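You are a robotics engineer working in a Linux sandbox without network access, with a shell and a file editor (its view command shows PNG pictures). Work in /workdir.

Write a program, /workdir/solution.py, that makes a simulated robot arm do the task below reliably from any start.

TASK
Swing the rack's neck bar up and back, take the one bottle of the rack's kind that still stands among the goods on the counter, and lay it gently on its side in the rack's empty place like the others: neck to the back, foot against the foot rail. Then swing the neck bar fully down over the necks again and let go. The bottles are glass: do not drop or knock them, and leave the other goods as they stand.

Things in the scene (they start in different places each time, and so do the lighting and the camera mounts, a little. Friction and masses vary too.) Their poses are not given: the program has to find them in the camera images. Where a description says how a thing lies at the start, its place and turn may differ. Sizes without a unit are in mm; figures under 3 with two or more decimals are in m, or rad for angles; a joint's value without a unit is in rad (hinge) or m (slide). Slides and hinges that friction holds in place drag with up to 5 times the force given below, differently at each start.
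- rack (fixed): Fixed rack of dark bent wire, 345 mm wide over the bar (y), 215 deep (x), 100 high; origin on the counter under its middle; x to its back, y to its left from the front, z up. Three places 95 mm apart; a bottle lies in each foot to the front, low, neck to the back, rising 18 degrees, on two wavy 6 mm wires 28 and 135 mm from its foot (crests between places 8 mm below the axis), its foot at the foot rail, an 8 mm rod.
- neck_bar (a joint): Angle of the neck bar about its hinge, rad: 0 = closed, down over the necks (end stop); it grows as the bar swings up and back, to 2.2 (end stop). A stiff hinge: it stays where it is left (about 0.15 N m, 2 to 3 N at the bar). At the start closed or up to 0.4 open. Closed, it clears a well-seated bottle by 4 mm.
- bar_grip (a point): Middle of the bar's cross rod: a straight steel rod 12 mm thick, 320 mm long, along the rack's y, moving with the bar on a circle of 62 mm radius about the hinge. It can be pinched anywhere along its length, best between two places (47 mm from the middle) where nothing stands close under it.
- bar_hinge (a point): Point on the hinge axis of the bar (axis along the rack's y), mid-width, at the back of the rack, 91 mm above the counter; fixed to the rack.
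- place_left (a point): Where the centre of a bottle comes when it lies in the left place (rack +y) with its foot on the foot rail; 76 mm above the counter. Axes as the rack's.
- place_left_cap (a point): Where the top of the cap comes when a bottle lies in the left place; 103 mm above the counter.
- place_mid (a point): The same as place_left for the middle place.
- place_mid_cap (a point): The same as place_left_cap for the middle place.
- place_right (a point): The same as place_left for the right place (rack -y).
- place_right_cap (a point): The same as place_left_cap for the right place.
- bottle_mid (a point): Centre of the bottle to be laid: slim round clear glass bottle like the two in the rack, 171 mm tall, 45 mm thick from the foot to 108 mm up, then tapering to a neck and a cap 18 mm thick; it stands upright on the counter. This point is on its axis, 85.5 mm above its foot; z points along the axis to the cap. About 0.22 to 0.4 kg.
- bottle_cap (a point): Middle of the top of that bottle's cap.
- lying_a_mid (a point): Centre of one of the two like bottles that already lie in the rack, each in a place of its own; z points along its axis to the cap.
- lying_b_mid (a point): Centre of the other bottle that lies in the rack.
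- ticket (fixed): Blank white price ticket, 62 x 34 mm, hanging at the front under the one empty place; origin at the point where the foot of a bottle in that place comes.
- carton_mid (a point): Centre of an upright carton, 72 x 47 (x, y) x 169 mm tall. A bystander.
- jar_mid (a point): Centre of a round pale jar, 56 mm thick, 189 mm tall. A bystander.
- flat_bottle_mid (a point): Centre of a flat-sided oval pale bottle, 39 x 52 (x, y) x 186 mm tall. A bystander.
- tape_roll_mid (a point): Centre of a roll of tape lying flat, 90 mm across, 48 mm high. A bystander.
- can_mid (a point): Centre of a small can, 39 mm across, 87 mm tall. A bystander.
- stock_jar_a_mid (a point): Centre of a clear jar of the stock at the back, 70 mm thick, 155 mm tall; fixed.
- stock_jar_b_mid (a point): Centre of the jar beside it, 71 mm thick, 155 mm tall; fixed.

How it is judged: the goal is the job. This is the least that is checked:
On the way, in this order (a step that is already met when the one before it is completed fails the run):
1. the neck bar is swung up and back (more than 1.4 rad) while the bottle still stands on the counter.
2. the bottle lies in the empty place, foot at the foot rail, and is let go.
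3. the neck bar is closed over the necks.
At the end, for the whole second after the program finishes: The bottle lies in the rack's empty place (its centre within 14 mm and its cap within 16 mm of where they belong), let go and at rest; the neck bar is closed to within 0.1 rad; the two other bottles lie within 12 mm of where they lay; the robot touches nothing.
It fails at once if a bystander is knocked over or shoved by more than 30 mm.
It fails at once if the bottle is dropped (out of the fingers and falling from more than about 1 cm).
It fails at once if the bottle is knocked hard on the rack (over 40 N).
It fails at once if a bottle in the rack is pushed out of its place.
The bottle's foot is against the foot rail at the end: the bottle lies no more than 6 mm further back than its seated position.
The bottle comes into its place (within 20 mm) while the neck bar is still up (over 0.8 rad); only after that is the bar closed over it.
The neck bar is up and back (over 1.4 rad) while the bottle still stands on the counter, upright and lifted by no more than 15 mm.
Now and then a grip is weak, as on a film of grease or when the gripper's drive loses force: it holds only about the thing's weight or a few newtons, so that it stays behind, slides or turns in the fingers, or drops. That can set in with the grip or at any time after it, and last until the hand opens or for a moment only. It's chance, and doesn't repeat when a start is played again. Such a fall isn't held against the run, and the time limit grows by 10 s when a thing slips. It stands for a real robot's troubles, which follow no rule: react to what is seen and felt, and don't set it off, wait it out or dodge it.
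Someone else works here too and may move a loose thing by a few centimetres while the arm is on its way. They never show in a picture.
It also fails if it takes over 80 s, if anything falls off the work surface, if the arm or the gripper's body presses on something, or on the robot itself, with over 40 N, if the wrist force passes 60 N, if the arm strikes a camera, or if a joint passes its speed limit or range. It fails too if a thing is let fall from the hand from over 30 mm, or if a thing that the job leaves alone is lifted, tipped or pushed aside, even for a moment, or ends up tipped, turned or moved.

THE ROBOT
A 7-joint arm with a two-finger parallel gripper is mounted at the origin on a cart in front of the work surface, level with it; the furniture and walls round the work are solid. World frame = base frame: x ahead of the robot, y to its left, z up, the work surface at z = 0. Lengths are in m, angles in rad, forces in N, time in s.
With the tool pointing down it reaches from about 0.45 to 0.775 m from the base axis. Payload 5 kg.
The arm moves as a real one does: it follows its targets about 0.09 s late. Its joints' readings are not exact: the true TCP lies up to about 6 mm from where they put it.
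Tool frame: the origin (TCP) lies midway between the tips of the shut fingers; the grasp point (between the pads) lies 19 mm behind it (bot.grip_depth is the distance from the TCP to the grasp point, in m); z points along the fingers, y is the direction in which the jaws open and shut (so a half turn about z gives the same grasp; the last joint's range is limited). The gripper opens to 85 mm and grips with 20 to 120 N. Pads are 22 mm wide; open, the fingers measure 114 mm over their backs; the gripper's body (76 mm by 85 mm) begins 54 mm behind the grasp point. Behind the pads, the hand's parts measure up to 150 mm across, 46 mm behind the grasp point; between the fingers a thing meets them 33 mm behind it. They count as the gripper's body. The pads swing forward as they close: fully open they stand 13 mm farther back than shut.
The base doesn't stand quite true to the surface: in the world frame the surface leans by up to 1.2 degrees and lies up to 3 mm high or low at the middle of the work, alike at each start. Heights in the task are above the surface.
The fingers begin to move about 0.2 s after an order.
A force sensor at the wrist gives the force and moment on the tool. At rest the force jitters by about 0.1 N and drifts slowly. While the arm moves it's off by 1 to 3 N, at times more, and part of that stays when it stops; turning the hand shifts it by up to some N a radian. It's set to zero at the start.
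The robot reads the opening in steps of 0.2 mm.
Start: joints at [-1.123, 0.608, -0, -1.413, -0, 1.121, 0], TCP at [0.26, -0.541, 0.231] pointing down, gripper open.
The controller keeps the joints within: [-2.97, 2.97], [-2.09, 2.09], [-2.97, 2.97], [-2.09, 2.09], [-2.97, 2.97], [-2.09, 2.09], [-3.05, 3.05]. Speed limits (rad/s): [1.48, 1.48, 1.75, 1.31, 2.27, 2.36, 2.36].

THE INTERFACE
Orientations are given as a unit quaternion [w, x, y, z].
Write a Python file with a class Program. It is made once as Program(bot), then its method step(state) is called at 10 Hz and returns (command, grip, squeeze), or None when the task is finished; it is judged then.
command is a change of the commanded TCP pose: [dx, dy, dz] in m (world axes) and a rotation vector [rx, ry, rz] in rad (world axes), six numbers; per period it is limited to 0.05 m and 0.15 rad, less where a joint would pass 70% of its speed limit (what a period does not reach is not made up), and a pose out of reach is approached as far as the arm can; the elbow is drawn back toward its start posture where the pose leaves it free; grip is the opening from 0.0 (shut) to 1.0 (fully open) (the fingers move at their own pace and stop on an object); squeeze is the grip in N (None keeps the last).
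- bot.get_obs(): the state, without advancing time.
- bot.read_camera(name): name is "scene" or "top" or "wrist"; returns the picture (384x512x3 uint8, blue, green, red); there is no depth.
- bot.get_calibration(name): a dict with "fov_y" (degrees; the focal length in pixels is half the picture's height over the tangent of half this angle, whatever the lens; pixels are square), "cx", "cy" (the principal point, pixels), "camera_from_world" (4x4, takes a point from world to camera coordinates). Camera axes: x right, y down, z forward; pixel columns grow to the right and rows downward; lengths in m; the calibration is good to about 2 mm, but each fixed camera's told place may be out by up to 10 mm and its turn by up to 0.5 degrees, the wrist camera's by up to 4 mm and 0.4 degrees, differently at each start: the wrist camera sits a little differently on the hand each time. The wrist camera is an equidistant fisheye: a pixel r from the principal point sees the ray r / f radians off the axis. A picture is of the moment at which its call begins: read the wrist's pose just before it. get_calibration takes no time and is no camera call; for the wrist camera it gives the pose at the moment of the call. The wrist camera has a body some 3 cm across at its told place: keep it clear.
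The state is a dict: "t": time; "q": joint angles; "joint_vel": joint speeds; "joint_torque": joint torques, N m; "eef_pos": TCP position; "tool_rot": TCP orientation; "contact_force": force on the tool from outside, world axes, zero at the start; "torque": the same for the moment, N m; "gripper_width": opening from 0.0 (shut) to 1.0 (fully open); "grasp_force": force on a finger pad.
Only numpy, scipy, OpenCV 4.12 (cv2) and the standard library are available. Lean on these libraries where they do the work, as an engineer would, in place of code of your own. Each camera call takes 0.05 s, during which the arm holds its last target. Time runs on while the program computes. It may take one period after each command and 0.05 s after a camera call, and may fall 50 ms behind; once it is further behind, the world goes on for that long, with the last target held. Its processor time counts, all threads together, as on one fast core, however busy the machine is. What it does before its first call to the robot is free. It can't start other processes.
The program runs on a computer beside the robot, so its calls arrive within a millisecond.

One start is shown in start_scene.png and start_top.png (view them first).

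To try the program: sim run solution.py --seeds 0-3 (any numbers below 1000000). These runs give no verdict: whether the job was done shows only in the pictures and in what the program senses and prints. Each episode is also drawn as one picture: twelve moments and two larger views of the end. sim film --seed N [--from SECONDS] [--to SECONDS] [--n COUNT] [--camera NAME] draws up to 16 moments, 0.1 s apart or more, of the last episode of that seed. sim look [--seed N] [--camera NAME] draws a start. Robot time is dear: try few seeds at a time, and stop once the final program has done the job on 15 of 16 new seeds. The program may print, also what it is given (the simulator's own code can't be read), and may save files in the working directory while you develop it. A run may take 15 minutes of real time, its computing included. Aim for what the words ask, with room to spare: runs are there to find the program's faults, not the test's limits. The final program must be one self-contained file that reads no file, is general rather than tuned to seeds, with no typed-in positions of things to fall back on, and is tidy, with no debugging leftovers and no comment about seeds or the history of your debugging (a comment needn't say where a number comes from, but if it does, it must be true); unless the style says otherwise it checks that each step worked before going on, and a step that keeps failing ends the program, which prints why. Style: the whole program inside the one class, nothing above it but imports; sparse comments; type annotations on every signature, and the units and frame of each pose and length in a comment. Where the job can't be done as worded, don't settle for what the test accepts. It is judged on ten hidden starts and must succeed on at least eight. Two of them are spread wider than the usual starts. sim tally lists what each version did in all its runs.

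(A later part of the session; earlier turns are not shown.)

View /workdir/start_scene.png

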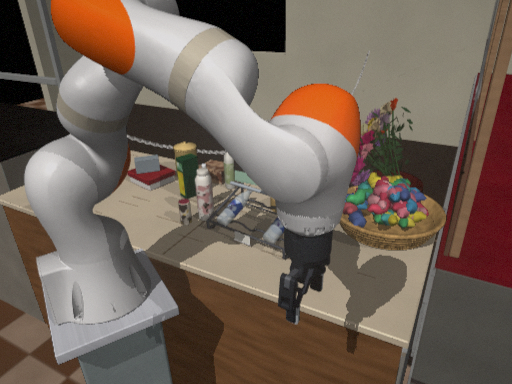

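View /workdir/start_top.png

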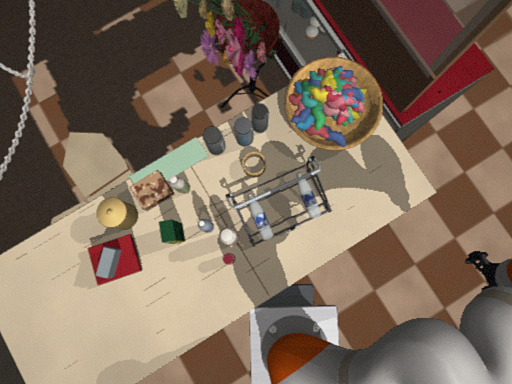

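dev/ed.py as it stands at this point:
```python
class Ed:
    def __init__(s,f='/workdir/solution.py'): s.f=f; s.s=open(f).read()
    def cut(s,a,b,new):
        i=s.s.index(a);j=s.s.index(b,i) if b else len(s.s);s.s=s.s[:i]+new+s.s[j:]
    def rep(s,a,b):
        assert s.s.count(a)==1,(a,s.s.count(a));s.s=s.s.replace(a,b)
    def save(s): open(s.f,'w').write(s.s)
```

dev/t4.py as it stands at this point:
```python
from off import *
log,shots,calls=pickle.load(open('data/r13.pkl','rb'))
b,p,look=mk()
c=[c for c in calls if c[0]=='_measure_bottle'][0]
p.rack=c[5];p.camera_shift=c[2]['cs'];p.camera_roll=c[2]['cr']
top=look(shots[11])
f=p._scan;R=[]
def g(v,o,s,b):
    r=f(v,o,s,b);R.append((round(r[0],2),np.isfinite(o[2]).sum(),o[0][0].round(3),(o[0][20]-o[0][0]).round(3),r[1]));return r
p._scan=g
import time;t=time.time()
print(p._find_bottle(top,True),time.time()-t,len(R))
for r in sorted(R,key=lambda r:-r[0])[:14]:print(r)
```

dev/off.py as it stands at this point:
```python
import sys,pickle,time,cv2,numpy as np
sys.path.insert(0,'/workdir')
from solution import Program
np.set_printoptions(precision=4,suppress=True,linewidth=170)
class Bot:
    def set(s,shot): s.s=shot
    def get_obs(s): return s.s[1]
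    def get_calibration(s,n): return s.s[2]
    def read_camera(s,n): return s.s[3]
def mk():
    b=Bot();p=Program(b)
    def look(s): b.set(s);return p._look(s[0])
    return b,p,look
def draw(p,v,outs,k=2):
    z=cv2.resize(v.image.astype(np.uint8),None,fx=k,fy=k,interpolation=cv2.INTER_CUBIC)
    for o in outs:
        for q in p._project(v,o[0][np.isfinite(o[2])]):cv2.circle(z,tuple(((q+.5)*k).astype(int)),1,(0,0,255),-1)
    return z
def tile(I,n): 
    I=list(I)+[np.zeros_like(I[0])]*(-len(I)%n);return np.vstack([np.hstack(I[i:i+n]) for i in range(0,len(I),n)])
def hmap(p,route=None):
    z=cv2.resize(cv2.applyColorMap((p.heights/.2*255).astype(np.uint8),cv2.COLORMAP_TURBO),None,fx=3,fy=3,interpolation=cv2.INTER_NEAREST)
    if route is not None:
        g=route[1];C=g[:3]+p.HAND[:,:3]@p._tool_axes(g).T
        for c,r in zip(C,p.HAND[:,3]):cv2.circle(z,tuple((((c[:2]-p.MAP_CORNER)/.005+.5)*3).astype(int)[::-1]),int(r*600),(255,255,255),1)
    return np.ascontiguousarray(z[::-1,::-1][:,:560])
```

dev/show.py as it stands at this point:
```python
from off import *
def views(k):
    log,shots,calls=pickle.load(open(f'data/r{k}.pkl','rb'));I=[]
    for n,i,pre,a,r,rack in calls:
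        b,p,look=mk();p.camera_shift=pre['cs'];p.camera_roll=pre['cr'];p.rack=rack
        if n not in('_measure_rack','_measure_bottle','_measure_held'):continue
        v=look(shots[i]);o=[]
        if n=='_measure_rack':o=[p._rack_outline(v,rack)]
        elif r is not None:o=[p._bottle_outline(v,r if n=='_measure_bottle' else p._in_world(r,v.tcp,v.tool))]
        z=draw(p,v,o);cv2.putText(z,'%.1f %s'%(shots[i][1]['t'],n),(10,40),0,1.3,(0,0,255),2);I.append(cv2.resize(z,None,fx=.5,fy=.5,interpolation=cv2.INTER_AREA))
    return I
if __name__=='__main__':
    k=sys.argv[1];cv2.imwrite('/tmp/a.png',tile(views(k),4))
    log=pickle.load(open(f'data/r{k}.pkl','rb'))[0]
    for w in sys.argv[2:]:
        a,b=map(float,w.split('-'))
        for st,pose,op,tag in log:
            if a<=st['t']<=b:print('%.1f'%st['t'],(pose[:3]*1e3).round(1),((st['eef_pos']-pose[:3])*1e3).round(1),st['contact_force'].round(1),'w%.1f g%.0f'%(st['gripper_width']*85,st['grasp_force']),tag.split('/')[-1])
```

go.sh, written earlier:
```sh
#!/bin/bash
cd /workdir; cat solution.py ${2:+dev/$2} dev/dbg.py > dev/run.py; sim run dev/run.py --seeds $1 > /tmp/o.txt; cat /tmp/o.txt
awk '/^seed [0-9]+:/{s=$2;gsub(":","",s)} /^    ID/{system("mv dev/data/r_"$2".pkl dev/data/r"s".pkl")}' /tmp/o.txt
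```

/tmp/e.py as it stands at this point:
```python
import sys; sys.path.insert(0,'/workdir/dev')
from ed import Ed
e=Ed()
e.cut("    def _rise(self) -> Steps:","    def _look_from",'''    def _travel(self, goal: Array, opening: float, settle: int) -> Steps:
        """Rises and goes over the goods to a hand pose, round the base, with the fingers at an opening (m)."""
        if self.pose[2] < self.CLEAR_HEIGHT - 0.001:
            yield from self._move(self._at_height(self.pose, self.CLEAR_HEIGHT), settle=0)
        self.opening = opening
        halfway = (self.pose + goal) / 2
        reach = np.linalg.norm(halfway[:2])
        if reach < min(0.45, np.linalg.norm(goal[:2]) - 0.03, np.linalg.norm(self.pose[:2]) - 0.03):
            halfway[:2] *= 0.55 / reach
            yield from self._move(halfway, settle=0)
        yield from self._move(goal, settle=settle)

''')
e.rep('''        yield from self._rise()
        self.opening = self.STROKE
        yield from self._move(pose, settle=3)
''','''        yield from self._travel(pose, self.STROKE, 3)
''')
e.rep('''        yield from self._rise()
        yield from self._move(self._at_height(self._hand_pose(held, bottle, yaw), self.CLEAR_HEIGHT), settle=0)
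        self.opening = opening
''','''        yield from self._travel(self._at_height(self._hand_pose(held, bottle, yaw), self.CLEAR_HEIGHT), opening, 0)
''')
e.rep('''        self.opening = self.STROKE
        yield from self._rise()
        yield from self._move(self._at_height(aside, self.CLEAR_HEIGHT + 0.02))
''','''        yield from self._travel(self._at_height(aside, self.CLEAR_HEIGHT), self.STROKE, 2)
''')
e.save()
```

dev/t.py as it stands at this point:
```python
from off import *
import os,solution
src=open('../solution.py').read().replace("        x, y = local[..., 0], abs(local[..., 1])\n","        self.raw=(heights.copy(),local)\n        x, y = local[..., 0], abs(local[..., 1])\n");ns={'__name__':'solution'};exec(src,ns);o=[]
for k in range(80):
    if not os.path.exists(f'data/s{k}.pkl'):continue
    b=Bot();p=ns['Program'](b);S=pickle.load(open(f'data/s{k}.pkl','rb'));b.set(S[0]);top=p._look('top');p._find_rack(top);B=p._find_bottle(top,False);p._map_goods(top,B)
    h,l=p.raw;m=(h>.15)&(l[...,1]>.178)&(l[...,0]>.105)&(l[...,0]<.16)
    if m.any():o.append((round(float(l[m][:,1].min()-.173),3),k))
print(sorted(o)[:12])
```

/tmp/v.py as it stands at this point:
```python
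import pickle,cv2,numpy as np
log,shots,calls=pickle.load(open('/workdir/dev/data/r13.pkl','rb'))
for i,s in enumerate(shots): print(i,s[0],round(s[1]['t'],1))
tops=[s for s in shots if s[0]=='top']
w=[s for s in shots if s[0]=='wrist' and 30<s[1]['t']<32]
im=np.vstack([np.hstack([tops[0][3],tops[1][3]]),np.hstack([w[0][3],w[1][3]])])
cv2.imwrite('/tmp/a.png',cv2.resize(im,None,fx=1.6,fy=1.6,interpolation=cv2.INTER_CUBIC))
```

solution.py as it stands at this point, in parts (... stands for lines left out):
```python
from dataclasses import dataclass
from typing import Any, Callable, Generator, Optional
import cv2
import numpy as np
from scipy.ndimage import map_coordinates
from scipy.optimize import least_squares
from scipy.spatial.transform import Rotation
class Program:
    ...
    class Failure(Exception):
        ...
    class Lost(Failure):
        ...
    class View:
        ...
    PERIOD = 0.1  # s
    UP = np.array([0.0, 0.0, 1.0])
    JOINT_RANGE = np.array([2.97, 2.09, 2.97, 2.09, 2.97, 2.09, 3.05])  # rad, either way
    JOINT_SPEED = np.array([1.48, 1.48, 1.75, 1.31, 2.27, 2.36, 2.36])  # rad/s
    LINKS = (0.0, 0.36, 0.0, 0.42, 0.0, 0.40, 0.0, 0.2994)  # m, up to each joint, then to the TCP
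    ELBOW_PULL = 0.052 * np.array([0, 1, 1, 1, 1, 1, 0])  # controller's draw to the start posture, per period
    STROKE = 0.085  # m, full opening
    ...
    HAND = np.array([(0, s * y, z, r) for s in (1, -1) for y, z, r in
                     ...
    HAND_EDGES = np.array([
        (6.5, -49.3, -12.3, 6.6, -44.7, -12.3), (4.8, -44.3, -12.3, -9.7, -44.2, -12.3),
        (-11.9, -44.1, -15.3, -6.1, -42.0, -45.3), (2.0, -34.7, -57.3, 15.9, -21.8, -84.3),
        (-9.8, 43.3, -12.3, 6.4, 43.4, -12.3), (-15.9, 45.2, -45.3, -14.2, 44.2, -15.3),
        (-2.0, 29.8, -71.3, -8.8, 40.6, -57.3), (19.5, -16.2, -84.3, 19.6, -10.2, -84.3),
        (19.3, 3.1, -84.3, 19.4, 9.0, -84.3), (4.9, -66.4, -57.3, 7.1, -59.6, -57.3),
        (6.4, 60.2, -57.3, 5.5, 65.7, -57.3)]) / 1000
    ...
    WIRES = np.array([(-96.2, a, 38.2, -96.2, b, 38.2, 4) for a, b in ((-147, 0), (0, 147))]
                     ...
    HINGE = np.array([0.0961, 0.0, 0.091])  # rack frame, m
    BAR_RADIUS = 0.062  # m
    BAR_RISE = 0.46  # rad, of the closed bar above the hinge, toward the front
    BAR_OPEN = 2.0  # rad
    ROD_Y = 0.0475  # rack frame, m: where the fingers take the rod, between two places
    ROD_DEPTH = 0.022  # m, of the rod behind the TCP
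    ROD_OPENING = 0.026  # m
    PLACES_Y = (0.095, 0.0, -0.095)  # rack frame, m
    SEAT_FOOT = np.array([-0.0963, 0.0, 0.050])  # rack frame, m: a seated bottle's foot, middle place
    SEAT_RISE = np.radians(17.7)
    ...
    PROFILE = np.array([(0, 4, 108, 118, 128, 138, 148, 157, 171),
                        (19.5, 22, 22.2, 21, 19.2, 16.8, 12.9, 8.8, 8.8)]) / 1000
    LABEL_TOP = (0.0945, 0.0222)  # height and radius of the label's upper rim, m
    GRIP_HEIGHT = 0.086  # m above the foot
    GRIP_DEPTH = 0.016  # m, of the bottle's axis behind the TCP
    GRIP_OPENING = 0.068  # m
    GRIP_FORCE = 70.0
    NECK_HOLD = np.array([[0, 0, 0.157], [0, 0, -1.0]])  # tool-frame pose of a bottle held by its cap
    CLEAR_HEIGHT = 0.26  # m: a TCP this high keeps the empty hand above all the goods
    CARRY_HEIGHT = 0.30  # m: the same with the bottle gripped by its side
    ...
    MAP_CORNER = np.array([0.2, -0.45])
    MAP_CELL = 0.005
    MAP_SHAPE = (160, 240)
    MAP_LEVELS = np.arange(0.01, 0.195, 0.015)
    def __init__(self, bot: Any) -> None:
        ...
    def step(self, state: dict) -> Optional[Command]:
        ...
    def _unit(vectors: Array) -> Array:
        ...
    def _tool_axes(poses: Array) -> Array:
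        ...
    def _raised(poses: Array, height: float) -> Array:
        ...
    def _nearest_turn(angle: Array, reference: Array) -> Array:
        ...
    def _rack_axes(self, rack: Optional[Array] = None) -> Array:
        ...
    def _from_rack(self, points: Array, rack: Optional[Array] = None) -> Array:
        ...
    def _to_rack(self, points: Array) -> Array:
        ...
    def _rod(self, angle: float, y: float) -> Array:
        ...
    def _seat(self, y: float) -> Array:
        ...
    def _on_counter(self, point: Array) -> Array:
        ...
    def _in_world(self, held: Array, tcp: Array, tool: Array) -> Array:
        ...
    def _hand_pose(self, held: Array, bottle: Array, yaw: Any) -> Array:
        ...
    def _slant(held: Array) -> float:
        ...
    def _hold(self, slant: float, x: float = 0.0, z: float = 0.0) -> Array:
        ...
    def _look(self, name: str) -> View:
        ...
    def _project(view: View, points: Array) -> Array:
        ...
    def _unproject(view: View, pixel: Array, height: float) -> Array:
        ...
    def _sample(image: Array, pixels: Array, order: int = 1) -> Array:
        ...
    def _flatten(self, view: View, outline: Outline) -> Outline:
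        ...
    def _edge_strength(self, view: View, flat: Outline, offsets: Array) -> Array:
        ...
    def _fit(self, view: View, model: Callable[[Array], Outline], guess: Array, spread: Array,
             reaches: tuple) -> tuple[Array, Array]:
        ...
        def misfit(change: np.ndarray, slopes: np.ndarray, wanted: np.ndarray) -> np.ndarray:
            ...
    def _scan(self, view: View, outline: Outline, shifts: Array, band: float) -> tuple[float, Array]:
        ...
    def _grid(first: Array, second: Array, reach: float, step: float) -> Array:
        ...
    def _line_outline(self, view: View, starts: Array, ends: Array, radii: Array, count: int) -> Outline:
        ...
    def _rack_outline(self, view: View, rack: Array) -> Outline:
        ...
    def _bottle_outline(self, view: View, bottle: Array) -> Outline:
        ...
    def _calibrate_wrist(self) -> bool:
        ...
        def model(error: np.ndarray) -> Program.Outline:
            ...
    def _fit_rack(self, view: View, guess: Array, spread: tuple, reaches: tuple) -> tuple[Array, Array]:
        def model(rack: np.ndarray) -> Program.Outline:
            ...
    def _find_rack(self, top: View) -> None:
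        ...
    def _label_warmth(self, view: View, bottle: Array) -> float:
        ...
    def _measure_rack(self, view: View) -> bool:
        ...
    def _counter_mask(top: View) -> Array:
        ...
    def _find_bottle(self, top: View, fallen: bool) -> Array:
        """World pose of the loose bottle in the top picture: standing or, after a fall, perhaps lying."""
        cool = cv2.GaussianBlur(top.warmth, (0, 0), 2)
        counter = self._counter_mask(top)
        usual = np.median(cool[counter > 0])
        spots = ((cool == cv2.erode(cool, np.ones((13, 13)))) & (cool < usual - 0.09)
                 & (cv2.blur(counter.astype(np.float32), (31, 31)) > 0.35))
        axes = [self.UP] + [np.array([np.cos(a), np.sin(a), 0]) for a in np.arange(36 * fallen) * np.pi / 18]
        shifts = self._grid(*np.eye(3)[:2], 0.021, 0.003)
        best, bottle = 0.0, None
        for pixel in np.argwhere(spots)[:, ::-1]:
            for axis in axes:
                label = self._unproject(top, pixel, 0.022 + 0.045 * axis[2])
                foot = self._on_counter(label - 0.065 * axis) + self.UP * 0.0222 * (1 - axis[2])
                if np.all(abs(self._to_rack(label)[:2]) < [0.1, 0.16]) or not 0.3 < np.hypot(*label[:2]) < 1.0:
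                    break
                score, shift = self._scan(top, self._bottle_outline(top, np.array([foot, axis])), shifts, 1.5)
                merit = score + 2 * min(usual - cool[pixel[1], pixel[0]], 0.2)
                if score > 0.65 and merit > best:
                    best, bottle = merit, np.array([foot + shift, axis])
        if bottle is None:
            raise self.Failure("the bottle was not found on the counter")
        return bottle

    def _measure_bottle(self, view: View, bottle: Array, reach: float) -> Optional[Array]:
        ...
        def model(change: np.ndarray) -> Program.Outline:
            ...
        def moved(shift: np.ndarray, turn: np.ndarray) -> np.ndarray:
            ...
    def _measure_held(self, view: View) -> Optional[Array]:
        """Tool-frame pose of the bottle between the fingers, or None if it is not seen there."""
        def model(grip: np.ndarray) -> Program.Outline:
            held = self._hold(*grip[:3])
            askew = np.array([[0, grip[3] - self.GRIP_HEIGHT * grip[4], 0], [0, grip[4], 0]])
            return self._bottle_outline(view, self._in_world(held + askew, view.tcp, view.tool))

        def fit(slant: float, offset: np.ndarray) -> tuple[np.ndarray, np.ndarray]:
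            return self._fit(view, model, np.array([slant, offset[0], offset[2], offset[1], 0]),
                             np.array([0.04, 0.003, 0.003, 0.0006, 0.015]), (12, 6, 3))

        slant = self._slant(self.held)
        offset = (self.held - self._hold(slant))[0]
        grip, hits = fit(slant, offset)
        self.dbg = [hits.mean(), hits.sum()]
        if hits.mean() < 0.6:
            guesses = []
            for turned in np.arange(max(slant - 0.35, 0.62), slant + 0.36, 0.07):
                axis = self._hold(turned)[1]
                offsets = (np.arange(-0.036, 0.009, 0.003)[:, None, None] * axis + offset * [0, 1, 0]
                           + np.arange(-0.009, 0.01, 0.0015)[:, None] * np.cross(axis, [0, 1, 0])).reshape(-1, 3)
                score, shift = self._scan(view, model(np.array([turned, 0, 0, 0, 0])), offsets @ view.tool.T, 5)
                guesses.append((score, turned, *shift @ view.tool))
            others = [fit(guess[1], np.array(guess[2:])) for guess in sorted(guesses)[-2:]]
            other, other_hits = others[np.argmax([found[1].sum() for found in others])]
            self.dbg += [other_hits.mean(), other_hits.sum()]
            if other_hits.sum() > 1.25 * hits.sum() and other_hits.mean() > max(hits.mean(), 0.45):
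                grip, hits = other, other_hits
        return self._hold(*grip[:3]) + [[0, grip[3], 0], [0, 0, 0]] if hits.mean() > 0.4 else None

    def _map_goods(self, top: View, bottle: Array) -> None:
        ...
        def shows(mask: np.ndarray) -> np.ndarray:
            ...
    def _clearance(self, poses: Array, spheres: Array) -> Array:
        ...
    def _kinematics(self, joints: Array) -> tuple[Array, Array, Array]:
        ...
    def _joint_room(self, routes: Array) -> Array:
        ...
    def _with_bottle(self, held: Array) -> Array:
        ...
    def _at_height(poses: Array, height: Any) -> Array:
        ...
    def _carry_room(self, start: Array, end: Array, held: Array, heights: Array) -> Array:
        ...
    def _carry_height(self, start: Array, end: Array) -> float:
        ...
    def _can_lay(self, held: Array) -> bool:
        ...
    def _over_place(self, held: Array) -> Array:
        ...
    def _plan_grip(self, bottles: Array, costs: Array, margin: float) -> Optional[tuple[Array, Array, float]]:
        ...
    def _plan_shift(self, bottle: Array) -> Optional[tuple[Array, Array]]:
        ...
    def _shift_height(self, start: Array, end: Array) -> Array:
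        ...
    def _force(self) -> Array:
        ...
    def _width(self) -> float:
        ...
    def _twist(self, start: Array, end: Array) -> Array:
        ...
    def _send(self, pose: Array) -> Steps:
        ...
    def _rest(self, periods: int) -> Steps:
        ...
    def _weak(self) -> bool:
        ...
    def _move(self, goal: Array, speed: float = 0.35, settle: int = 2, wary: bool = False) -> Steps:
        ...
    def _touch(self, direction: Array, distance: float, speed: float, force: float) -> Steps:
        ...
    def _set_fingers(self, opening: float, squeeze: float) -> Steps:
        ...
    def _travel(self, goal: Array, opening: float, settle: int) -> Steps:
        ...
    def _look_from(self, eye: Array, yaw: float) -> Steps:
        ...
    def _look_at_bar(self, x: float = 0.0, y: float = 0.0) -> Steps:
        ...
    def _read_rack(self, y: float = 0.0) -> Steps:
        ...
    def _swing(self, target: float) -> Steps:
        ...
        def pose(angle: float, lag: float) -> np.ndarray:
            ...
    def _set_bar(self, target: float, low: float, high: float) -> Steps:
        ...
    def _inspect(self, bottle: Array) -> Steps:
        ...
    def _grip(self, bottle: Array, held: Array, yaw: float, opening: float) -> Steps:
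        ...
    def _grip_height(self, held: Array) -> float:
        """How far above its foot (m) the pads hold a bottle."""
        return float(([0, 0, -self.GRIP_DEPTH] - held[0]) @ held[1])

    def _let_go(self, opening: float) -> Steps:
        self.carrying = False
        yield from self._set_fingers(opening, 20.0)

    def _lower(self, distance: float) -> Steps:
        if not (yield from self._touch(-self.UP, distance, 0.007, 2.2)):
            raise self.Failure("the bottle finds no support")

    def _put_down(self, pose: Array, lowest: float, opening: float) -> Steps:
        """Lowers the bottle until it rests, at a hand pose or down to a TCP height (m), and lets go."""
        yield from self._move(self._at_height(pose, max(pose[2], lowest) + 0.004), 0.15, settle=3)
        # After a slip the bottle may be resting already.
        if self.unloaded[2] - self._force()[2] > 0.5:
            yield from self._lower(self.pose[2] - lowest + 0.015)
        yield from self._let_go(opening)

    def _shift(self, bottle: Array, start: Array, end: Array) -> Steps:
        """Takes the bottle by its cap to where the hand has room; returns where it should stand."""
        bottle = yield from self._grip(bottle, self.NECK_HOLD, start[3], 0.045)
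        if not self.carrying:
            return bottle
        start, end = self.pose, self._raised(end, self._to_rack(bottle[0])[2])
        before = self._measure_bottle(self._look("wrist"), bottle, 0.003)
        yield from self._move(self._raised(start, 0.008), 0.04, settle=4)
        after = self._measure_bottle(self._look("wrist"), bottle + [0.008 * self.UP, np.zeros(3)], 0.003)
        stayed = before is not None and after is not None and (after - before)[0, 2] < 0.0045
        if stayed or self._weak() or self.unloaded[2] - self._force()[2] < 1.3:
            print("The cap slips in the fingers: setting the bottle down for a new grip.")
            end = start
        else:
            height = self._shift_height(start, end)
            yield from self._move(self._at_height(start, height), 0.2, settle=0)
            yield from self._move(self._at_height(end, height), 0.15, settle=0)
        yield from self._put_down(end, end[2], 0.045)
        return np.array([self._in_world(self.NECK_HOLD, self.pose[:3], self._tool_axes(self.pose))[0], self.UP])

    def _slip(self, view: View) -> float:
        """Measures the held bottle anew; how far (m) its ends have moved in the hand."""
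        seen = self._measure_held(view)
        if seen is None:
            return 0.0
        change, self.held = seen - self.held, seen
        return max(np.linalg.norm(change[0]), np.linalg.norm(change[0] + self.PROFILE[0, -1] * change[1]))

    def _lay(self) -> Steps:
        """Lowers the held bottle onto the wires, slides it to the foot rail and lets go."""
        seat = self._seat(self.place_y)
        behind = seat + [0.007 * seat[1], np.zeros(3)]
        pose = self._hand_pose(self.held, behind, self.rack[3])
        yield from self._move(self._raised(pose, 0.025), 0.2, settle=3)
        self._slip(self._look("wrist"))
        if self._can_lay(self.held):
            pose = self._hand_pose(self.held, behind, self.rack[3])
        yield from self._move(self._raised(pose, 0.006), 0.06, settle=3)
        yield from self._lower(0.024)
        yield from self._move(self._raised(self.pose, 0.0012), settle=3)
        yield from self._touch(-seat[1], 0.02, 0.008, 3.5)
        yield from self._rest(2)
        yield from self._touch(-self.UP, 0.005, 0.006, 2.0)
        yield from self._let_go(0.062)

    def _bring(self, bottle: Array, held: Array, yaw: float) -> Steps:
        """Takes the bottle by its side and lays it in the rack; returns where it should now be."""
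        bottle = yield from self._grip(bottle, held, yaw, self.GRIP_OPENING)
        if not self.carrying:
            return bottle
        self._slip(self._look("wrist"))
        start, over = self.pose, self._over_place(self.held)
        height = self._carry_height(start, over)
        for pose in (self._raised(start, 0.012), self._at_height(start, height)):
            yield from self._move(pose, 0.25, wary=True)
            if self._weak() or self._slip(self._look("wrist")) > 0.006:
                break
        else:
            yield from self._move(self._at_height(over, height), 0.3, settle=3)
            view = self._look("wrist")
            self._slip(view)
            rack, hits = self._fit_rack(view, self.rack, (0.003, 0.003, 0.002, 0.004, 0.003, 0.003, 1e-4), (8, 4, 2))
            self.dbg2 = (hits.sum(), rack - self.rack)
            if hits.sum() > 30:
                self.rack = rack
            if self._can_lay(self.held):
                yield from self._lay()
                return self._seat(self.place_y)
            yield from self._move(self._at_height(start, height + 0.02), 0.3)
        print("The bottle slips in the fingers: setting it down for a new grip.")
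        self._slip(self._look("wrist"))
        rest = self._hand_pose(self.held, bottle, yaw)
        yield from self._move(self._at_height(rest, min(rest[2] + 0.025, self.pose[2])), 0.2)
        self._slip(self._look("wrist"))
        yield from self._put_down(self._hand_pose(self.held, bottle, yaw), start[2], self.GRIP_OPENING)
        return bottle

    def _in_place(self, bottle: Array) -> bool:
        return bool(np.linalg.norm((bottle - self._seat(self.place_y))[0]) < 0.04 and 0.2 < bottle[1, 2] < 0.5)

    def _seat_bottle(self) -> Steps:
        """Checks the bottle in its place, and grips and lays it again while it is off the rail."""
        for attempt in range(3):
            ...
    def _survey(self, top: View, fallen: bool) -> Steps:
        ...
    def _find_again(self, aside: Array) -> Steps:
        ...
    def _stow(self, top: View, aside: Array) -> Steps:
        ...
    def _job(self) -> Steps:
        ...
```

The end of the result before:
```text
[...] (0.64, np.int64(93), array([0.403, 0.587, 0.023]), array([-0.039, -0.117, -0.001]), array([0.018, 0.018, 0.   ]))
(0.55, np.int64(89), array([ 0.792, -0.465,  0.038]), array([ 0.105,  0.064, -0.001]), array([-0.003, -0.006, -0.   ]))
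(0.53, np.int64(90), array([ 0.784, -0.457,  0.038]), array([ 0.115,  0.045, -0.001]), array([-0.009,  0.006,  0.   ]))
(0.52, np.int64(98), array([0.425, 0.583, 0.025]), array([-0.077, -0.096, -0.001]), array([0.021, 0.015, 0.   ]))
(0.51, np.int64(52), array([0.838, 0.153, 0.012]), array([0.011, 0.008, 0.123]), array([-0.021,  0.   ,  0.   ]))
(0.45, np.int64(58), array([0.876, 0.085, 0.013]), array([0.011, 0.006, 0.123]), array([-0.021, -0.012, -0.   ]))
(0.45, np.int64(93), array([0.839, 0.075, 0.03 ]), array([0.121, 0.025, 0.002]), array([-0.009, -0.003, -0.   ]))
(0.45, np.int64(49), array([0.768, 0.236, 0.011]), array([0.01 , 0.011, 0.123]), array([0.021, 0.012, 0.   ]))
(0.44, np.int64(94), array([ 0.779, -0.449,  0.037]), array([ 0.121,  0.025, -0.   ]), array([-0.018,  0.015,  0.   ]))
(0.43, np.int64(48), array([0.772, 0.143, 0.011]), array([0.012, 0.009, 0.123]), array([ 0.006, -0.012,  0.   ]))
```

```bash
cd /workdir/dev && cat > /tmp/e.py <<'E'
import sys; sys.path.insert(0,'/workdir/dev')
from ed import Ed
e=Ed()
e.rep("np.arange(36 * fallen) * np.pi / 18]","np.arange(48 * fallen) * np.pi / 24]")
e.rep('''                merit = score + 2 * min(usual - cool[pixel[1], pixel[0]], 0.2)
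''','''                # A lying bottle's outline is twice as long, and a standing one's can hide inside it.
                merit = score * (2 - axis[2]) + 2 * min(usual - cool[pixel[1], pixel[0]], 0.2)
''')
e.save()
E
python3 /tmp/e.py; python3 t4.py | head -8
cat > t5.py <<'E'
from off import *
bad=0
for k in range(0,80):
    try:S=pickle.load(open(f'data/s{k}.pkl','rb'))
    except: continue
    b,p,look=mk();top=look(S[0]);p._find_rack(top);A=p._find_bottle(top,False);B=p._find_bottle(top,True)
    if abs(A-B).max()>1e-6:print(k,A,B)
E
python3 t5.py;  ./go.sh 13 hook_drop.py
```

```text
[[0.3708 0.4495 0.0204]
 [0.5    0.866  0.    ]] 0.8336305618286133 392
(0.9, np.int64(46), array([0.423, 0.506, 0.005]), array([-0.006,  0.015,  0.123]), array([ 0.   , -0.021,  0.   ]))
(0.83, np.int64(92), array([0.393, 0.462, 0.018]), array([0.059, 0.108, 0.002]), array([ 0.   , -0.018,  0.   ]))
(0.78, np.int64(91), array([0.401, 0.461, 0.019]), array([0.044, 0.115, 0.002]), array([ 0.003, -0.021,  0.   ]))
(0.66, np.int64(95), array([0.414, 0.586, 0.024]), array([-0.059, -0.108, -0.001]), array([0.021, 0.018, 0.   ]))
(0.63, np.int64(94), array([0.406, 0.587, 0.023]), array([-0.044, -0.115, -0.001]), array([0.018, 0.018, 0.   ]))
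(0.6, np.int64(93), array([0.422, 0.584, 0.025]), array([-0.073, -0.099, -0.001]), array([0.021, 0.015, 0.   ]))
4 [[ 0.4691  0.3286 -0.    ]
 [ 0.      0.      1.    ]] [[-0.1232  0.964   0.0222]
 [ 0.9239  0.3827  0.    ]]
51 [[0.4237 0.2935 0.    ]
 [0.     0.     1.    ]] [[-0.0644  0.9911  0.0222]
 [-0.866  -0.5     0.    ]]
59 [[0.3808 0.1633 0.    ]
 [0.     0.     1.    ]] [[-0.0075  1.0121  0.0222]
 [-0.866  -0.5     0.    ]]
seed 13: ran (31.6 s, 1.25 s of it while the program computed)
  peaks (forces smoothed over 0.04 s; joint_speed as a share of its limit): {'wrist_N': 9.58, 'joint_speed': 0.65}; upsets: ['bottle was moved 32 mm at 12.9 s']
  printed:
    0.0 _calibrate_wrist (([-0.0008, -0.0028,  0.0014]), np.float64(-0.00842942388993394))
    3.5 _calibrate_wrist (([-0.0007, -0.0022,  0.0016]), np.float64(-0.0031391286973172228))
    4.1 _measure_rack (True, ([ 0.5366,  0.0143,  0.0011,  0.2234, -0.0102, -0.0043,  0.3111]), ([99, 20]))
    4.1-9.7 _swing
    11.3 _measure_rack (True, ([ 0.5367,  0.0154,  0.0016,  0.2234, -0.0157, -0.0051,  1.9924]), ([94, 25]))
    11.3 _find_bottle [[ 0.4008  0.4235 -0.0013] [ 0.      0.      1.    ]]
    13.4 _measure_bottle (([ 0.3847,  0.3955, -0.0002]), ([-16.1, -28. ,   1.1]), np.float64(0.96))
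    13.4 _plan_grip (([ 0.3847,  0.3955, -0.0002]), 48, -42, ([ 0.0317,  0.2522, 26.    ]))
    16.8 _measure_bottle (([ 0.3845,  0.3968, -0.0019]), ([-0.2,  1.3, -1.7]), np.float64(0.94))
    17.8 _measure_bottle (([ 0.3847,  0.3971, -0.0006]), ([0.2, 0.3, 1.3]), np.float64(0.69))
    19.0 _measure_held (47.4, ([-0.9, -0.1,  1.9]), ([ 0.62, 45.  ]))
    19.6 _measure_held (47.6, ([-3.8, -0.1,  3.9]), ([ 0.62, 45.  ]))
    HOOK drop 19.9083
    HOOK drop 20.0083
    HOOK drop 20.1083
    The bottle slips in the fingers: setting it down for a new grip.
    20.4 _measure_held None
    Looking again: the bottle fell out of the fingers.
    25.6 _find_bottle [[ 0.3688  0.3514  0.0207] [-0.866  -0.5     0.    ]]
    30.1 _measure_bottle (([0.3693, 0.3513, 0.0181]), ([ 0.5, -0.2, -2.7]), np.float64(0.99))
    30.1 _plan_grip None
    30.1 _plan_grip None
    Stopped at 30.1 s: no grip on the bottle is both in reach and clear of the other goods
    ID 0.12513
seed 13 drawn, picture: /workdir/pics/film_130_13.png
1 run
```

```bash
cd /workdir/dev && sed -i 's/not 0.3 < np.hypot(\*label\[:2\]) < 1.0/not 0.3 < np.hypot(*label[:2]) < 0.9/' ../solution.py && python3 t5.py; cat > t6.py <<'E'
from off import *
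log,shots,calls=pickle.load(open('data/r13.pkl','rb'))
b,p,look=mk()
c=[c for c in calls if c[0]=='_measure_bottle'][-1]
p.rack=c[5];p.place_y=c[2]['place'];B=c[4]
top=look([s for s in shots if s[0]=='top'][-1]);p._map_goods(top,B)
p.state=log[-1][0];p.pose=log[-1][1];p.home=log[0][0]['q']
for sl in(72,81,90,97):
    h=p._hold(np.radians(sl))
    for y in (np.arctan2(B[1,1],B[1,0]),np.arctan2(B[1,1],B[1,0])+2*np.pi):
        g=p._hand_pose(h,B,y);o=p._over_place(h)
        w=g[:3]-p._tool_axes(g)[:,2]*p.LINKS[-1]-p.UP*.36
        print(sl,g,np.linalg.norm(w),p._can_lay(h),p._clearance(g,p.HAND),p._joint_room(np.array([[p._at_height(g,.26),g]])),p._joint_room(np.array([[p._at_height(g,.26),g,p._at_height(g,.3),p._at_height(o,.3),o]])))
cv2.imwrite('/tmp/a.png',np.hstack([cv2.resize(top.image.astype(np.uint8),(640,480)),hmap(p)]))
E
python3 t6.py
```

View /tmp/a.png

```text
72 [ 0.2992  0.3107  0.0028 -2.6173 -0.3142] 0.3508951332000497 True -0.007000000223517419 [-0.787] [-0.787]
72 [ 0.2992  0.3107  0.0028  3.6659 -0.3142] 0.3508951332000497 True -0.007000000223517419 [-0.1896] [-0.1897]
81 [ 0.297   0.3095  0.0023 -2.6173 -0.1571] 0.38916367610442043 True -0.01200000011175871 [-0.4635] [-0.4635]
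81 [ 0.297   0.3095  0.0023  3.6659 -0.1571] 0.3891636761044205 True -0.01200000011175871 [-0.0781] [-0.0783]
90 [ 0.2949  0.3082  0.0021 -2.6173  0.    ] 0.43055439488334896 True -0.01200000011175871 [-0.3463] [-0.3669]
90 [0.2949 0.3082 0.0021 3.6659 0.    ] 0.43055439488334896 True -0.01200000011175871 [0.0409] [0.0408]
97 [ 0.2932  0.3072  0.0022 -2.6173  0.1222] 0.4638023559218409 True -0.017 [-0.2979] [-0.3322]
97 [0.2932 0.3072 0.0022 3.6659 0.1222] 0.4638023559218409 True -0.017 [0.1375] [-0.0407]
```

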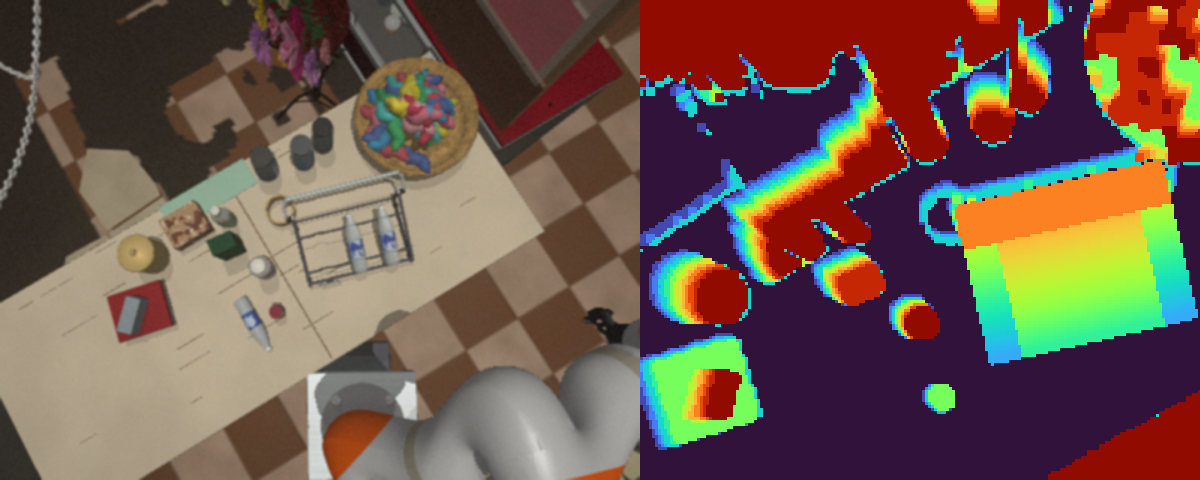

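```bash
cd /workdir/dev && ./go.sh 21,5 hook_drop.py | grep -v "calibrate\|_measure_rack"
```

```text
seed 21: ran (21.1 s, 0.44 s of it while the program computed)
  peaks (forces smoothed over 0.04 s; joint_speed as a share of its limit): {'wrist_N': 67.76, 'joint_speed': 0.64}
  printed:
    4.0-10.0 _swing
    11.6 _find_bottle [[ 0.4965  0.2876 -0.0005] [ 0.      0.      1.    ]]
    13.7 _measure_bottle (([ 0.4944,  0.284 , -0.0007]), ([-2.1, -3.6, -0.3]), np.float64(1.0))
    13.7 _plan_grip (([ 0.4944,  0.284 , -0.0007]), 48, -50, ([ 0.057 ,  0.2488, 37.    ]))
    17.1 _measure_bottle (([ 0.4948,  0.2858, -0.0019]), ([ 0.4,  1.8, -1.1]), np.float64(0.92))
    18.0 _measure_bottle (([ 0.4953,  0.2863, -0.0005]), ([0.5, 0.5, 1.4]), np.float64(0.75))
    19.2 _measure_held (47.7, ([-0.3,  0.1,  1.3]), ([ 0.62, 40.  ]))
    19.8 _measure_held (47.5, ([-0.3,  0. ,  1.4]), ([ 0.6, 38. ]))
    HOOK drop 20.15
    HOOK drop 20.25
    HOOK drop 20.35
    The bottle slips in the fingers: setting it down for a new grip.
    20.6 _measure_held None
    Stopped at 21.1 s: the hand met something on its way
    ID 0.08454
seed 5: stopped at 20.57 s: the force at the wrist passed 60 N (20.57 s, 0.38 s of it while the program computed)
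  peaks (forces smoothed over 0.04 s; joint_speed as a share of its limit): {'wrist_N': 68.73, 'joint_speed': 0.68}
  printed:
    4.0-9.7 _swing
    11.3 _find_bottle [[ 0.4215  0.5168 -0.0025] [ 0.      0.      1.    ]]
    13.9 _measure_bottle (([ 0.4169,  0.5187, -0.002 ]), ([-4.6,  1.9,  0.5]), np.float64(1.0))
    13.9 _plan_grip (([ 0.4169,  0.5187, -0.002 ]), 48, 63, ([ 0.014 ,  0.1428, 11.    ]))
    16.3 _measure_bottle (([ 0.417 ,  0.5191, -0.0027]), ([ 0.1,  0.4, -0.7]), np.float64(0.98))
    17.2 _measure_bottle (([ 0.4171,  0.5197, -0.0022]), ([0.1, 0.7, 0.5]), np.float64(0.83))
    18.5 _measure_held (47.6, ([ 0.1, -0.7,  0.9]), ([ 0.75, 52.  ]))
    19.1 _measure_held (47.6, ([ 0.5, -0.8,  1. ]), ([ 0.75, 55.  ]))
    HOOK drop 19.5
    HOOK drop 19.6
    HOOK drop 19.7
    The bottle slips in the fingers: setting it down for a new grip.
    20.0 _measure_held None
    Looking again: the bottle fell out of the fingers.
seed 5 drawn, picture: /workdir/pics/film_132_5.png
seed 21 drawn, picture: /workdir/pics/film_132_21.png
2 run
```

```bash
cd /workdir/dev && python3 show.py 5 18.4-21;  python3 show.py 21 19.6-21.3; cd ..; sim film --seed 21 --from 19.8 --to 21.1 --n 12
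```

```text
18.5 [422.4 530.4  99.3] [ -0.2  -0.2 -13.8] [ 0.1 -2.  -4.2] w42.0 g71 _move
18.6 [422.4 530.4 114.3] [ -0.1  -0.3 -22.6] [-0.1 -1.3 -3.9] w42.0 g71 _move
18.7 [422.4 530.4 134.3] [ -0.2  -0.2 -31.5] [ 0.7 -0.6 -4.4] w42.0 g71 _move
18.8 [422.4 530.4 159.3] [ -0.1  -0.2 -40.3] [ 0.4 -0.8 -4. ] w42.0 g71 _move
18.9 [422.4 530.4 184.3] [ -0.   -0.1 -44.1] [-0.7 -0.4 -3.8] w42.0 g71 _move
19.0 [422.4 530.4 209.3] [  0.1   0.  -44.4] [-0.4 -0.5 -3.6] w42.0 g71 _move
19.1 [422.4 530.4 234.3] [  0.1   0.  -44.4] [ 0.4 -1.1 -4. ] w42.0 g71 _move
19.2 [422.4 530.4 257.5] [  0.1   0.  -42.7] [ 0.3 -1.2 -3.6] w42.0 g71 _move
19.3 [422.4 530.4 275.8] [  0.1   0.  -36.5] [ 0.5 -1.2 -2.9] w42.0 g71 _move
19.4 [422.4 530.4 289.1] [  0.1   0.  -27.9] [-0.2 -1.2 -1.8] w42.0 g71 _move
19.5 [422.4 530.4 297.3] [  0.1  -0.  -19. ] [-0.3 -1.2 -3.2] w42.0 g71 _move
19.6 [422.4 530.4 300. ] [ 0.1 -0.1 -9.6] [ 0.1 -0.8 -2.6] w42.0 g71 _move
19.7 [422.4 530.4 300. ] [ 0.  -0.1 -2.7] [ 0.3 -0.7 -2.6] w42.0 g71 _move
19.8 [422.4 530.4 300. ] [-0.  -0.1 -0.5] [ 0.2 -1.1 -2.7] w42.0 g71 _move
19.9 [423.1 525.5 300. ] [-0.8  4.8 -0.3] [ 0.1 -1.3 -3.2] w42.0 g71 _move
20.1 [424.5 515.6 300. ] [-2.  13.  -0.4] [-0.7 -0.7 -4.1] w42.0 g71 _move
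20.2 [426.5 500.7 300. ] [-3.2 21.8 -0.5] [-0.3 -1.  -3.6] w42.0 g71 _move
20.3 [429.3 480.9 300. ] [-4.4 30.6 -0.6] [-0.2 -0.9 -3.2] w42.0 g71 _move
20.4 [432.8 456.2 300. ] [-5.6 39.4 -0.7] [ 0.2 -1.2 -3.1] w42.0 g71 _move
20.5 [436.9 427.1 300. ] [-6.7 47.6 -0.7] [-0.3 -0.3 -3.7] w42.0 g71 _move
20.6 [440.9 398.1 300. ] [-7.1 51.  -0.7] [-0.4 -0.3 -2. ] w42.0 g71 _move
20.7 [445.  369.1 300. ] [-7.1 51.4 -0.6] [-0.8 -1.6 -2.6] w42.0 g71 _move
20.8 [449.  340.1 300. ] [-6.9 51.4 -0.5] [ 0.1 -1.6 -4.3] w42.0 g71 _move
20.9 [453.1 311.  300. ] [-6.9 51.4 -0.5] [ 0.3 -0.4 -2.4] w42.0 g71 _move
21.0 [457.2 282.  300. ] [-6.9 51.3 -0.5] [ 0.1 -1.3 -1. ] w42.0 g71 _move
19.6 [502.9 277.1  86.8] [-0.   0.1 -1.9] [ 0.1 -0.3 -2.8] w42.0 g71 _move
19.7 [502.9 277.1  86.8] [-0.   0.1 -0.3] [ 0.7 -0.4 -2.9] w42.0 g71 _move
19.8 [502.9 277.1  91.8] [-0.1  0.1 -5.1] [ 0.6 -0.2 -3. ] w42.0 g71 _move
19.9 [502.9 277.1 101.8] [ -0.1  -0.  -13.6] [ 0.8 -0.1 -4.3] w42.0 g71 _move
20.1 [502.9 277.1 116.8] [ -0.2   0.  -22.4] [ 0.6 -0.1 -4.1] w42.0 g71 _move
20.1 [502.9 277.1 136.8] [ -0.1   0.  -31.3] [ 0.9 -0.5 -4.1] w42.0 g71 _move
20.2 [502.9 277.1 161.8] [ -0.1   0.1 -40.1] [ 0.6 -0.1 -3.9] w42.0 g71 _move
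20.4 [502.9 277.1 186.8] [ -0.    0.1 -43.9] [ 0.9  0.3 -3.4] w42.0 g71 _move
20.4 [502.9 277.1 186.8] [  0.1   0.2 -19.2] [ 0.6 -0.2  0.6] w55.3 g0 _move
20.6 [502.9 277.1 186.8] [ 0.3  0.3 -2. ] [ 1.1 -0.4  3.8] w69.6 g0 _move
20.6 [502.9 277.2 181.8] [0.1 0.1 5. ] [ 0.3 -0.1 -0. ] w76.5 g0 _move
20.9 [502.8 277.3 171.8] [ 0.1 -0.1 13.4] [ 0.2 -0.7  0.5] w42.6 g0 _move
21.0 [502.7 277.4 156.8] [ 0.2 -0.  22.3] [0.8 0.  0.7] w27.3 g0 _move
21.1 [502.7 277.4 156.8] [ 0.4 -0.6 12.2] [ -8.9  -0.8 120.8] w13.5 g70 
picture: /workdir/pics/part_0_21.png
```

```bash
cd /workdir/dev && ls data/r*.pkl; cat > t7.py <<'E'
from off import *
import glob
for f in sorted(glob.glob('data/r[0-9]*.pkl')):
    log,shots,calls=pickle.load(open(f,'rb'));o=[]
    for n,i,pre,a,r,rack in calls:
        if n!='_measure_held':continue
        b,p,look=mk();p.camera_shift=pre['cs'];p.camera_roll=pre['cr'];p.rack=rack;p.held=pre['held']
        r=p._measure_held(look(shots[i]))
        o.append('%.2f%s'%(p.dbg[0],'' if r is not None else 'X')+('' if r is None else '/%.1f'%(1e3*max(np.linalg.norm((r-p.held)[0]),np.linalg.norm([1,.171]@(r-p.held))))))
    print(f,o)
E
python3 t7.py
```

```text
data/r0.pkl
data/r1.pkl
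data/r13.pkl
data/r14.pkl
data/r21.pkl
data/r25.pkl
data/r4.pkl
data/r43.pkl
data/r45.pkl
data/r47.pkl
data/r5.pkl
data/r6.pkl
data/r70.pkl
data/r8.pkl
data/r0.pkl ['0.73/1.9', '0.69/0.4', '0.38X', '0.51/1.8', '0.65/1.4', '0.62/0.1']
data/r1.pkl ['0.82/2.2', '0.77/1.6', '0.62/2.7', '0.68/1.5', '0.57/5.0', '0.61/4.3']
data/r13.pkl ['0.62/2.6', '0.62/3.7', '0.01X']
data/r14.pkl ['0.65/2.0', '0.68/1.6', '0.59/2.5', '0.58/0.3', '0.58/1.0', '0.55/0.3']
data/r21.pkl ['0.62/1.6', '0.60/0.4', '0.17X']
data/r25.pkl ['0.85/1.6', '0.81/0.6', '0.69/0.4', '0.60/1.4', '0.80/0.8']
data/r4.pkl ['0.79/1.3', '0.74/0.7', '0.55/0.3', '0.66/1.3', '0.63/2.1', '0.62/0.7']
data/r43.pkl ['0.48/1.1', '0.47/2.0', '0.69/2.1', '0.53/1.2', '0.67/1.0']
data/r45.pkl ['0.71/2.0', '0.69/0.4', '0.54/3.0', '0.65/3.8', '0.65/1.4']
data/r47.pkl ['0.78/1.6', '0.75/0.4', '0.63/0.2', '0.58/3.5', '0.56/4.0']
data/r5.pkl ['0.77/1.5', '0.79/0.1', '0.63/0.5', '0.59/3.7', '0.79/3.6', '0.71/0.5']
data/r6.pkl ['0.70/2.5', '0.59/1.9', '0.50/2.6', '0.60/1.5', '0.66/1.6', '0.66/0.6']
data/r70.pkl ['0.55/1.4', '0.54/0.7', '0.62/0.2', '0.60/0.2', '0.63/0.1']
data/r8.pkl ['0.80/2.5', '0.71/3.3', '0.45/3.3', '0.61/3.0']
```

```bash
cd /workdir/dev && cat > /tmp/e.py <<'E'
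import sys; sys.path.insert(0,'/workdir/dev')
from ed import Ed
e=Ed()
e.rep('''        return self._hold(*grip[:3]) + [[0, grip[3], 0], [0, 0, 0]] if hits.mean() > 0.4 else None
''','''        if hits.mean() > 0.4:
            return self._hold(*grip[:3]) + [[0, grip[3], 0], [0, 0, 0]]
        return self.held if hits.mean() > 0.27 else None
''')
e.rep('''        """Tool-frame pose of the bottle between the fingers, or None if it is not seen there."""''',
'''        """Tool-frame pose of the held bottle: unchanged if only faintly seen, None if not seen."""''')
e.cut("    def _lower(self","    def _shift(self",'''    def _put_down(self, pose: Array, sag: float, opening: float) -> Steps:
        """Stands the bottle down at a hand pose and lets go; it may have sunk in the fingers by sag (m)."""
        yield from self._move(self._at_height(pose, min(pose[2] + sag, self.pose[2])), 0.2, settle=3)
        # A weak grip slides down the standing bottle without ever meeting this force.
        yield from self._touch(-self.UP, self.pose[2] - pose[2] + 0.01, 0.011, 4.5)
        yield from self._let_go(opening)

''')
e.rep("yield from self._put_down(end, end[2], 0.045)","yield from self._put_down(end, 0.015, 0.045)")
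e.rep('''        """Measures the held bottle anew; how far (m) its ends have moved in the hand."""
        seen = self._measure_held(view)
        if seen is None:
            return 0.0
''','''        """Measures the held bottle anew; how far (m) its ends have moved in the hand, inf if unknown."""
        seen = None if self._on_shoulder() else self._measure_held(view)
        if seen is None:
            return np.inf
''')
e.rep('''    def _slip(self''','''    def _on_shoulder(self) -> bool:
        """Whether the bottle has slid so far that the pads are on its taper."""
        return self._width() < 0.037

    def _slip(self''')
e.rep('''        yield from self._lower(0.024)
''','''        if not (yield from self._touch(-self.UP, 0.024, 0.007, 2.2)):
            raise self.Failure("the bottle finds no support in the rack")
''')
e.cut('''            yield from self._move(self._at_height(over, height), 0.3, settle=3)''',"    def _in_place",'''            yield from self._move(self._at_height(over, height), 0.3, settle=3)
            view = self._look("wrist")
            if np.isfinite(self._slip(view)) and self._can_lay(self.held):
                rack, hits = self._fit_rack(view, self.rack, (0.003, 0.003, 0.002, 0.004, 0.003, 0.003, 1e-4),
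                                            (8, 4, 2))
                if hits.sum() > 30:
                    self.rack = rack
                yield from self._lay()
                return self._seat(self.place_y)
            height += 0.08 if self._on_shoulder() else 0.03
            yield from self._move(self._at_height(over, height), settle=0)
            yield from self._move(self._at_height(start, height), 0.3)
        print("The bottle slips in the fingers: setting it down for a new grip.")
        yield from self._set_fingers(0.0, self.GRIP_FORCE)
        self._slip(self._look("wrist"))
        rest = self._at_height(self._hand_pose(self.held, bottle, yaw), start[2])
        yield from self._put_down(rest, 0.1 if self._on_shoulder() else 0.05, self.GRIP_OPENING)
        return bottle

''')
e.save()
E
python3 /tmp/e.py; sed -n '/def _lay/,/def _seat_bottle/p' ../solution.py
```

```text
    def _lay(self) -> Steps:
        """Lowers the held bottle onto the wires, slides it to the foot rail and lets go."""
        seat = self._seat(self.place_y)
        behind = seat + [0.007 * seat[1], np.zeros(3)]
        pose = self._hand_pose(self.held, behind, self.rack[3])
        yield from self._move(self._raised(pose, 0.025), 0.2, settle=3)
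        self._slip(self._look("wrist"))
        if self._can_lay(self.held):
            pose = self._hand_pose(self.held, behind, self.rack[3])
        yield from self._move(self._raised(pose, 0.006), 0.06, settle=3)
        if not (yield from self._touch(-self.UP, 0.024, 0.007, 2.2)):
            raise self.Failure("the bottle finds no support in the rack")
        yield from self._move(self._raised(self.pose, 0.0012), settle=3)
        yield from self._touch(-seat[1], 0.02, 0.008, 3.5)
        yield from self._rest(2)
        yield from self._touch(-self.UP, 0.005, 0.006, 2.0)
        yield from self._let_go(0.062)

    def _bring(self, bottle: Array, held: Array, yaw: float) -> Steps:
        """Takes the bottle by its side and lays it in the rack; returns where it should now be."""
        bottle = yield from self._grip(bottle, held, yaw, self.GRIP_OPENING)
        if not self.carrying:
            return bottle
        self._slip(self._look("wrist"))
        start, over = self.pose, self._over_place(self.held)
        height = self._carry_height(start, over)
        for pose in (self._raised(start, 0.012), self._at_height(start, height)):
            yield from self._move(pose, 0.25, wary=True)
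            if self._weak() or self._slip(self._look("wrist")) > 0.006:
                break
        else:
            yield from self._move(self._at_height(over, height), 0.3, settle=3)
            view = self._look("wrist")
            if np.isfinite(self._slip(view)) and self._can_lay(self.held):
                rack, hits = self._fit_rack(view, self.rack, (0.003, 0.003, 0.002, 0.004, 0.003, 0.003, 1e-4),
                                            (8, 4, 2))
                if hits.sum() > 30:
                    self.rack = rack
                yield from self._lay()
                return self._seat(self.place_y)
            height += 0.08 if self._on_shoulder() else 0.03
            yield from self._move(self._at_height(over, height), settle=0)
            yield from self._move(self._at_height(start, height), 0.3)
        print("The bottle slips in the fingers: setting it down for a new grip.")
        yield from self._set_fingers(0.0, self.GRIP_FORCE)
        self._slip(self._look("wrist"))
        rest = self._at_height(self._hand_pose(self.held, bottle, yaw), start[2])
        yield from self._put_down(rest, 0.1 if self._on_shoulder() else 0.05, self.GRIP_OPENING)
        return bottle

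    def _in_place(self, bottle: Array) -> bool:
        return bool(np.linalg.norm((bottle - self._seat(self.place_y))[0]) < 0.04 and 0.2 < bottle[1, 2] < 0.5)

    def _seat_bottle(self) -> Steps:
```

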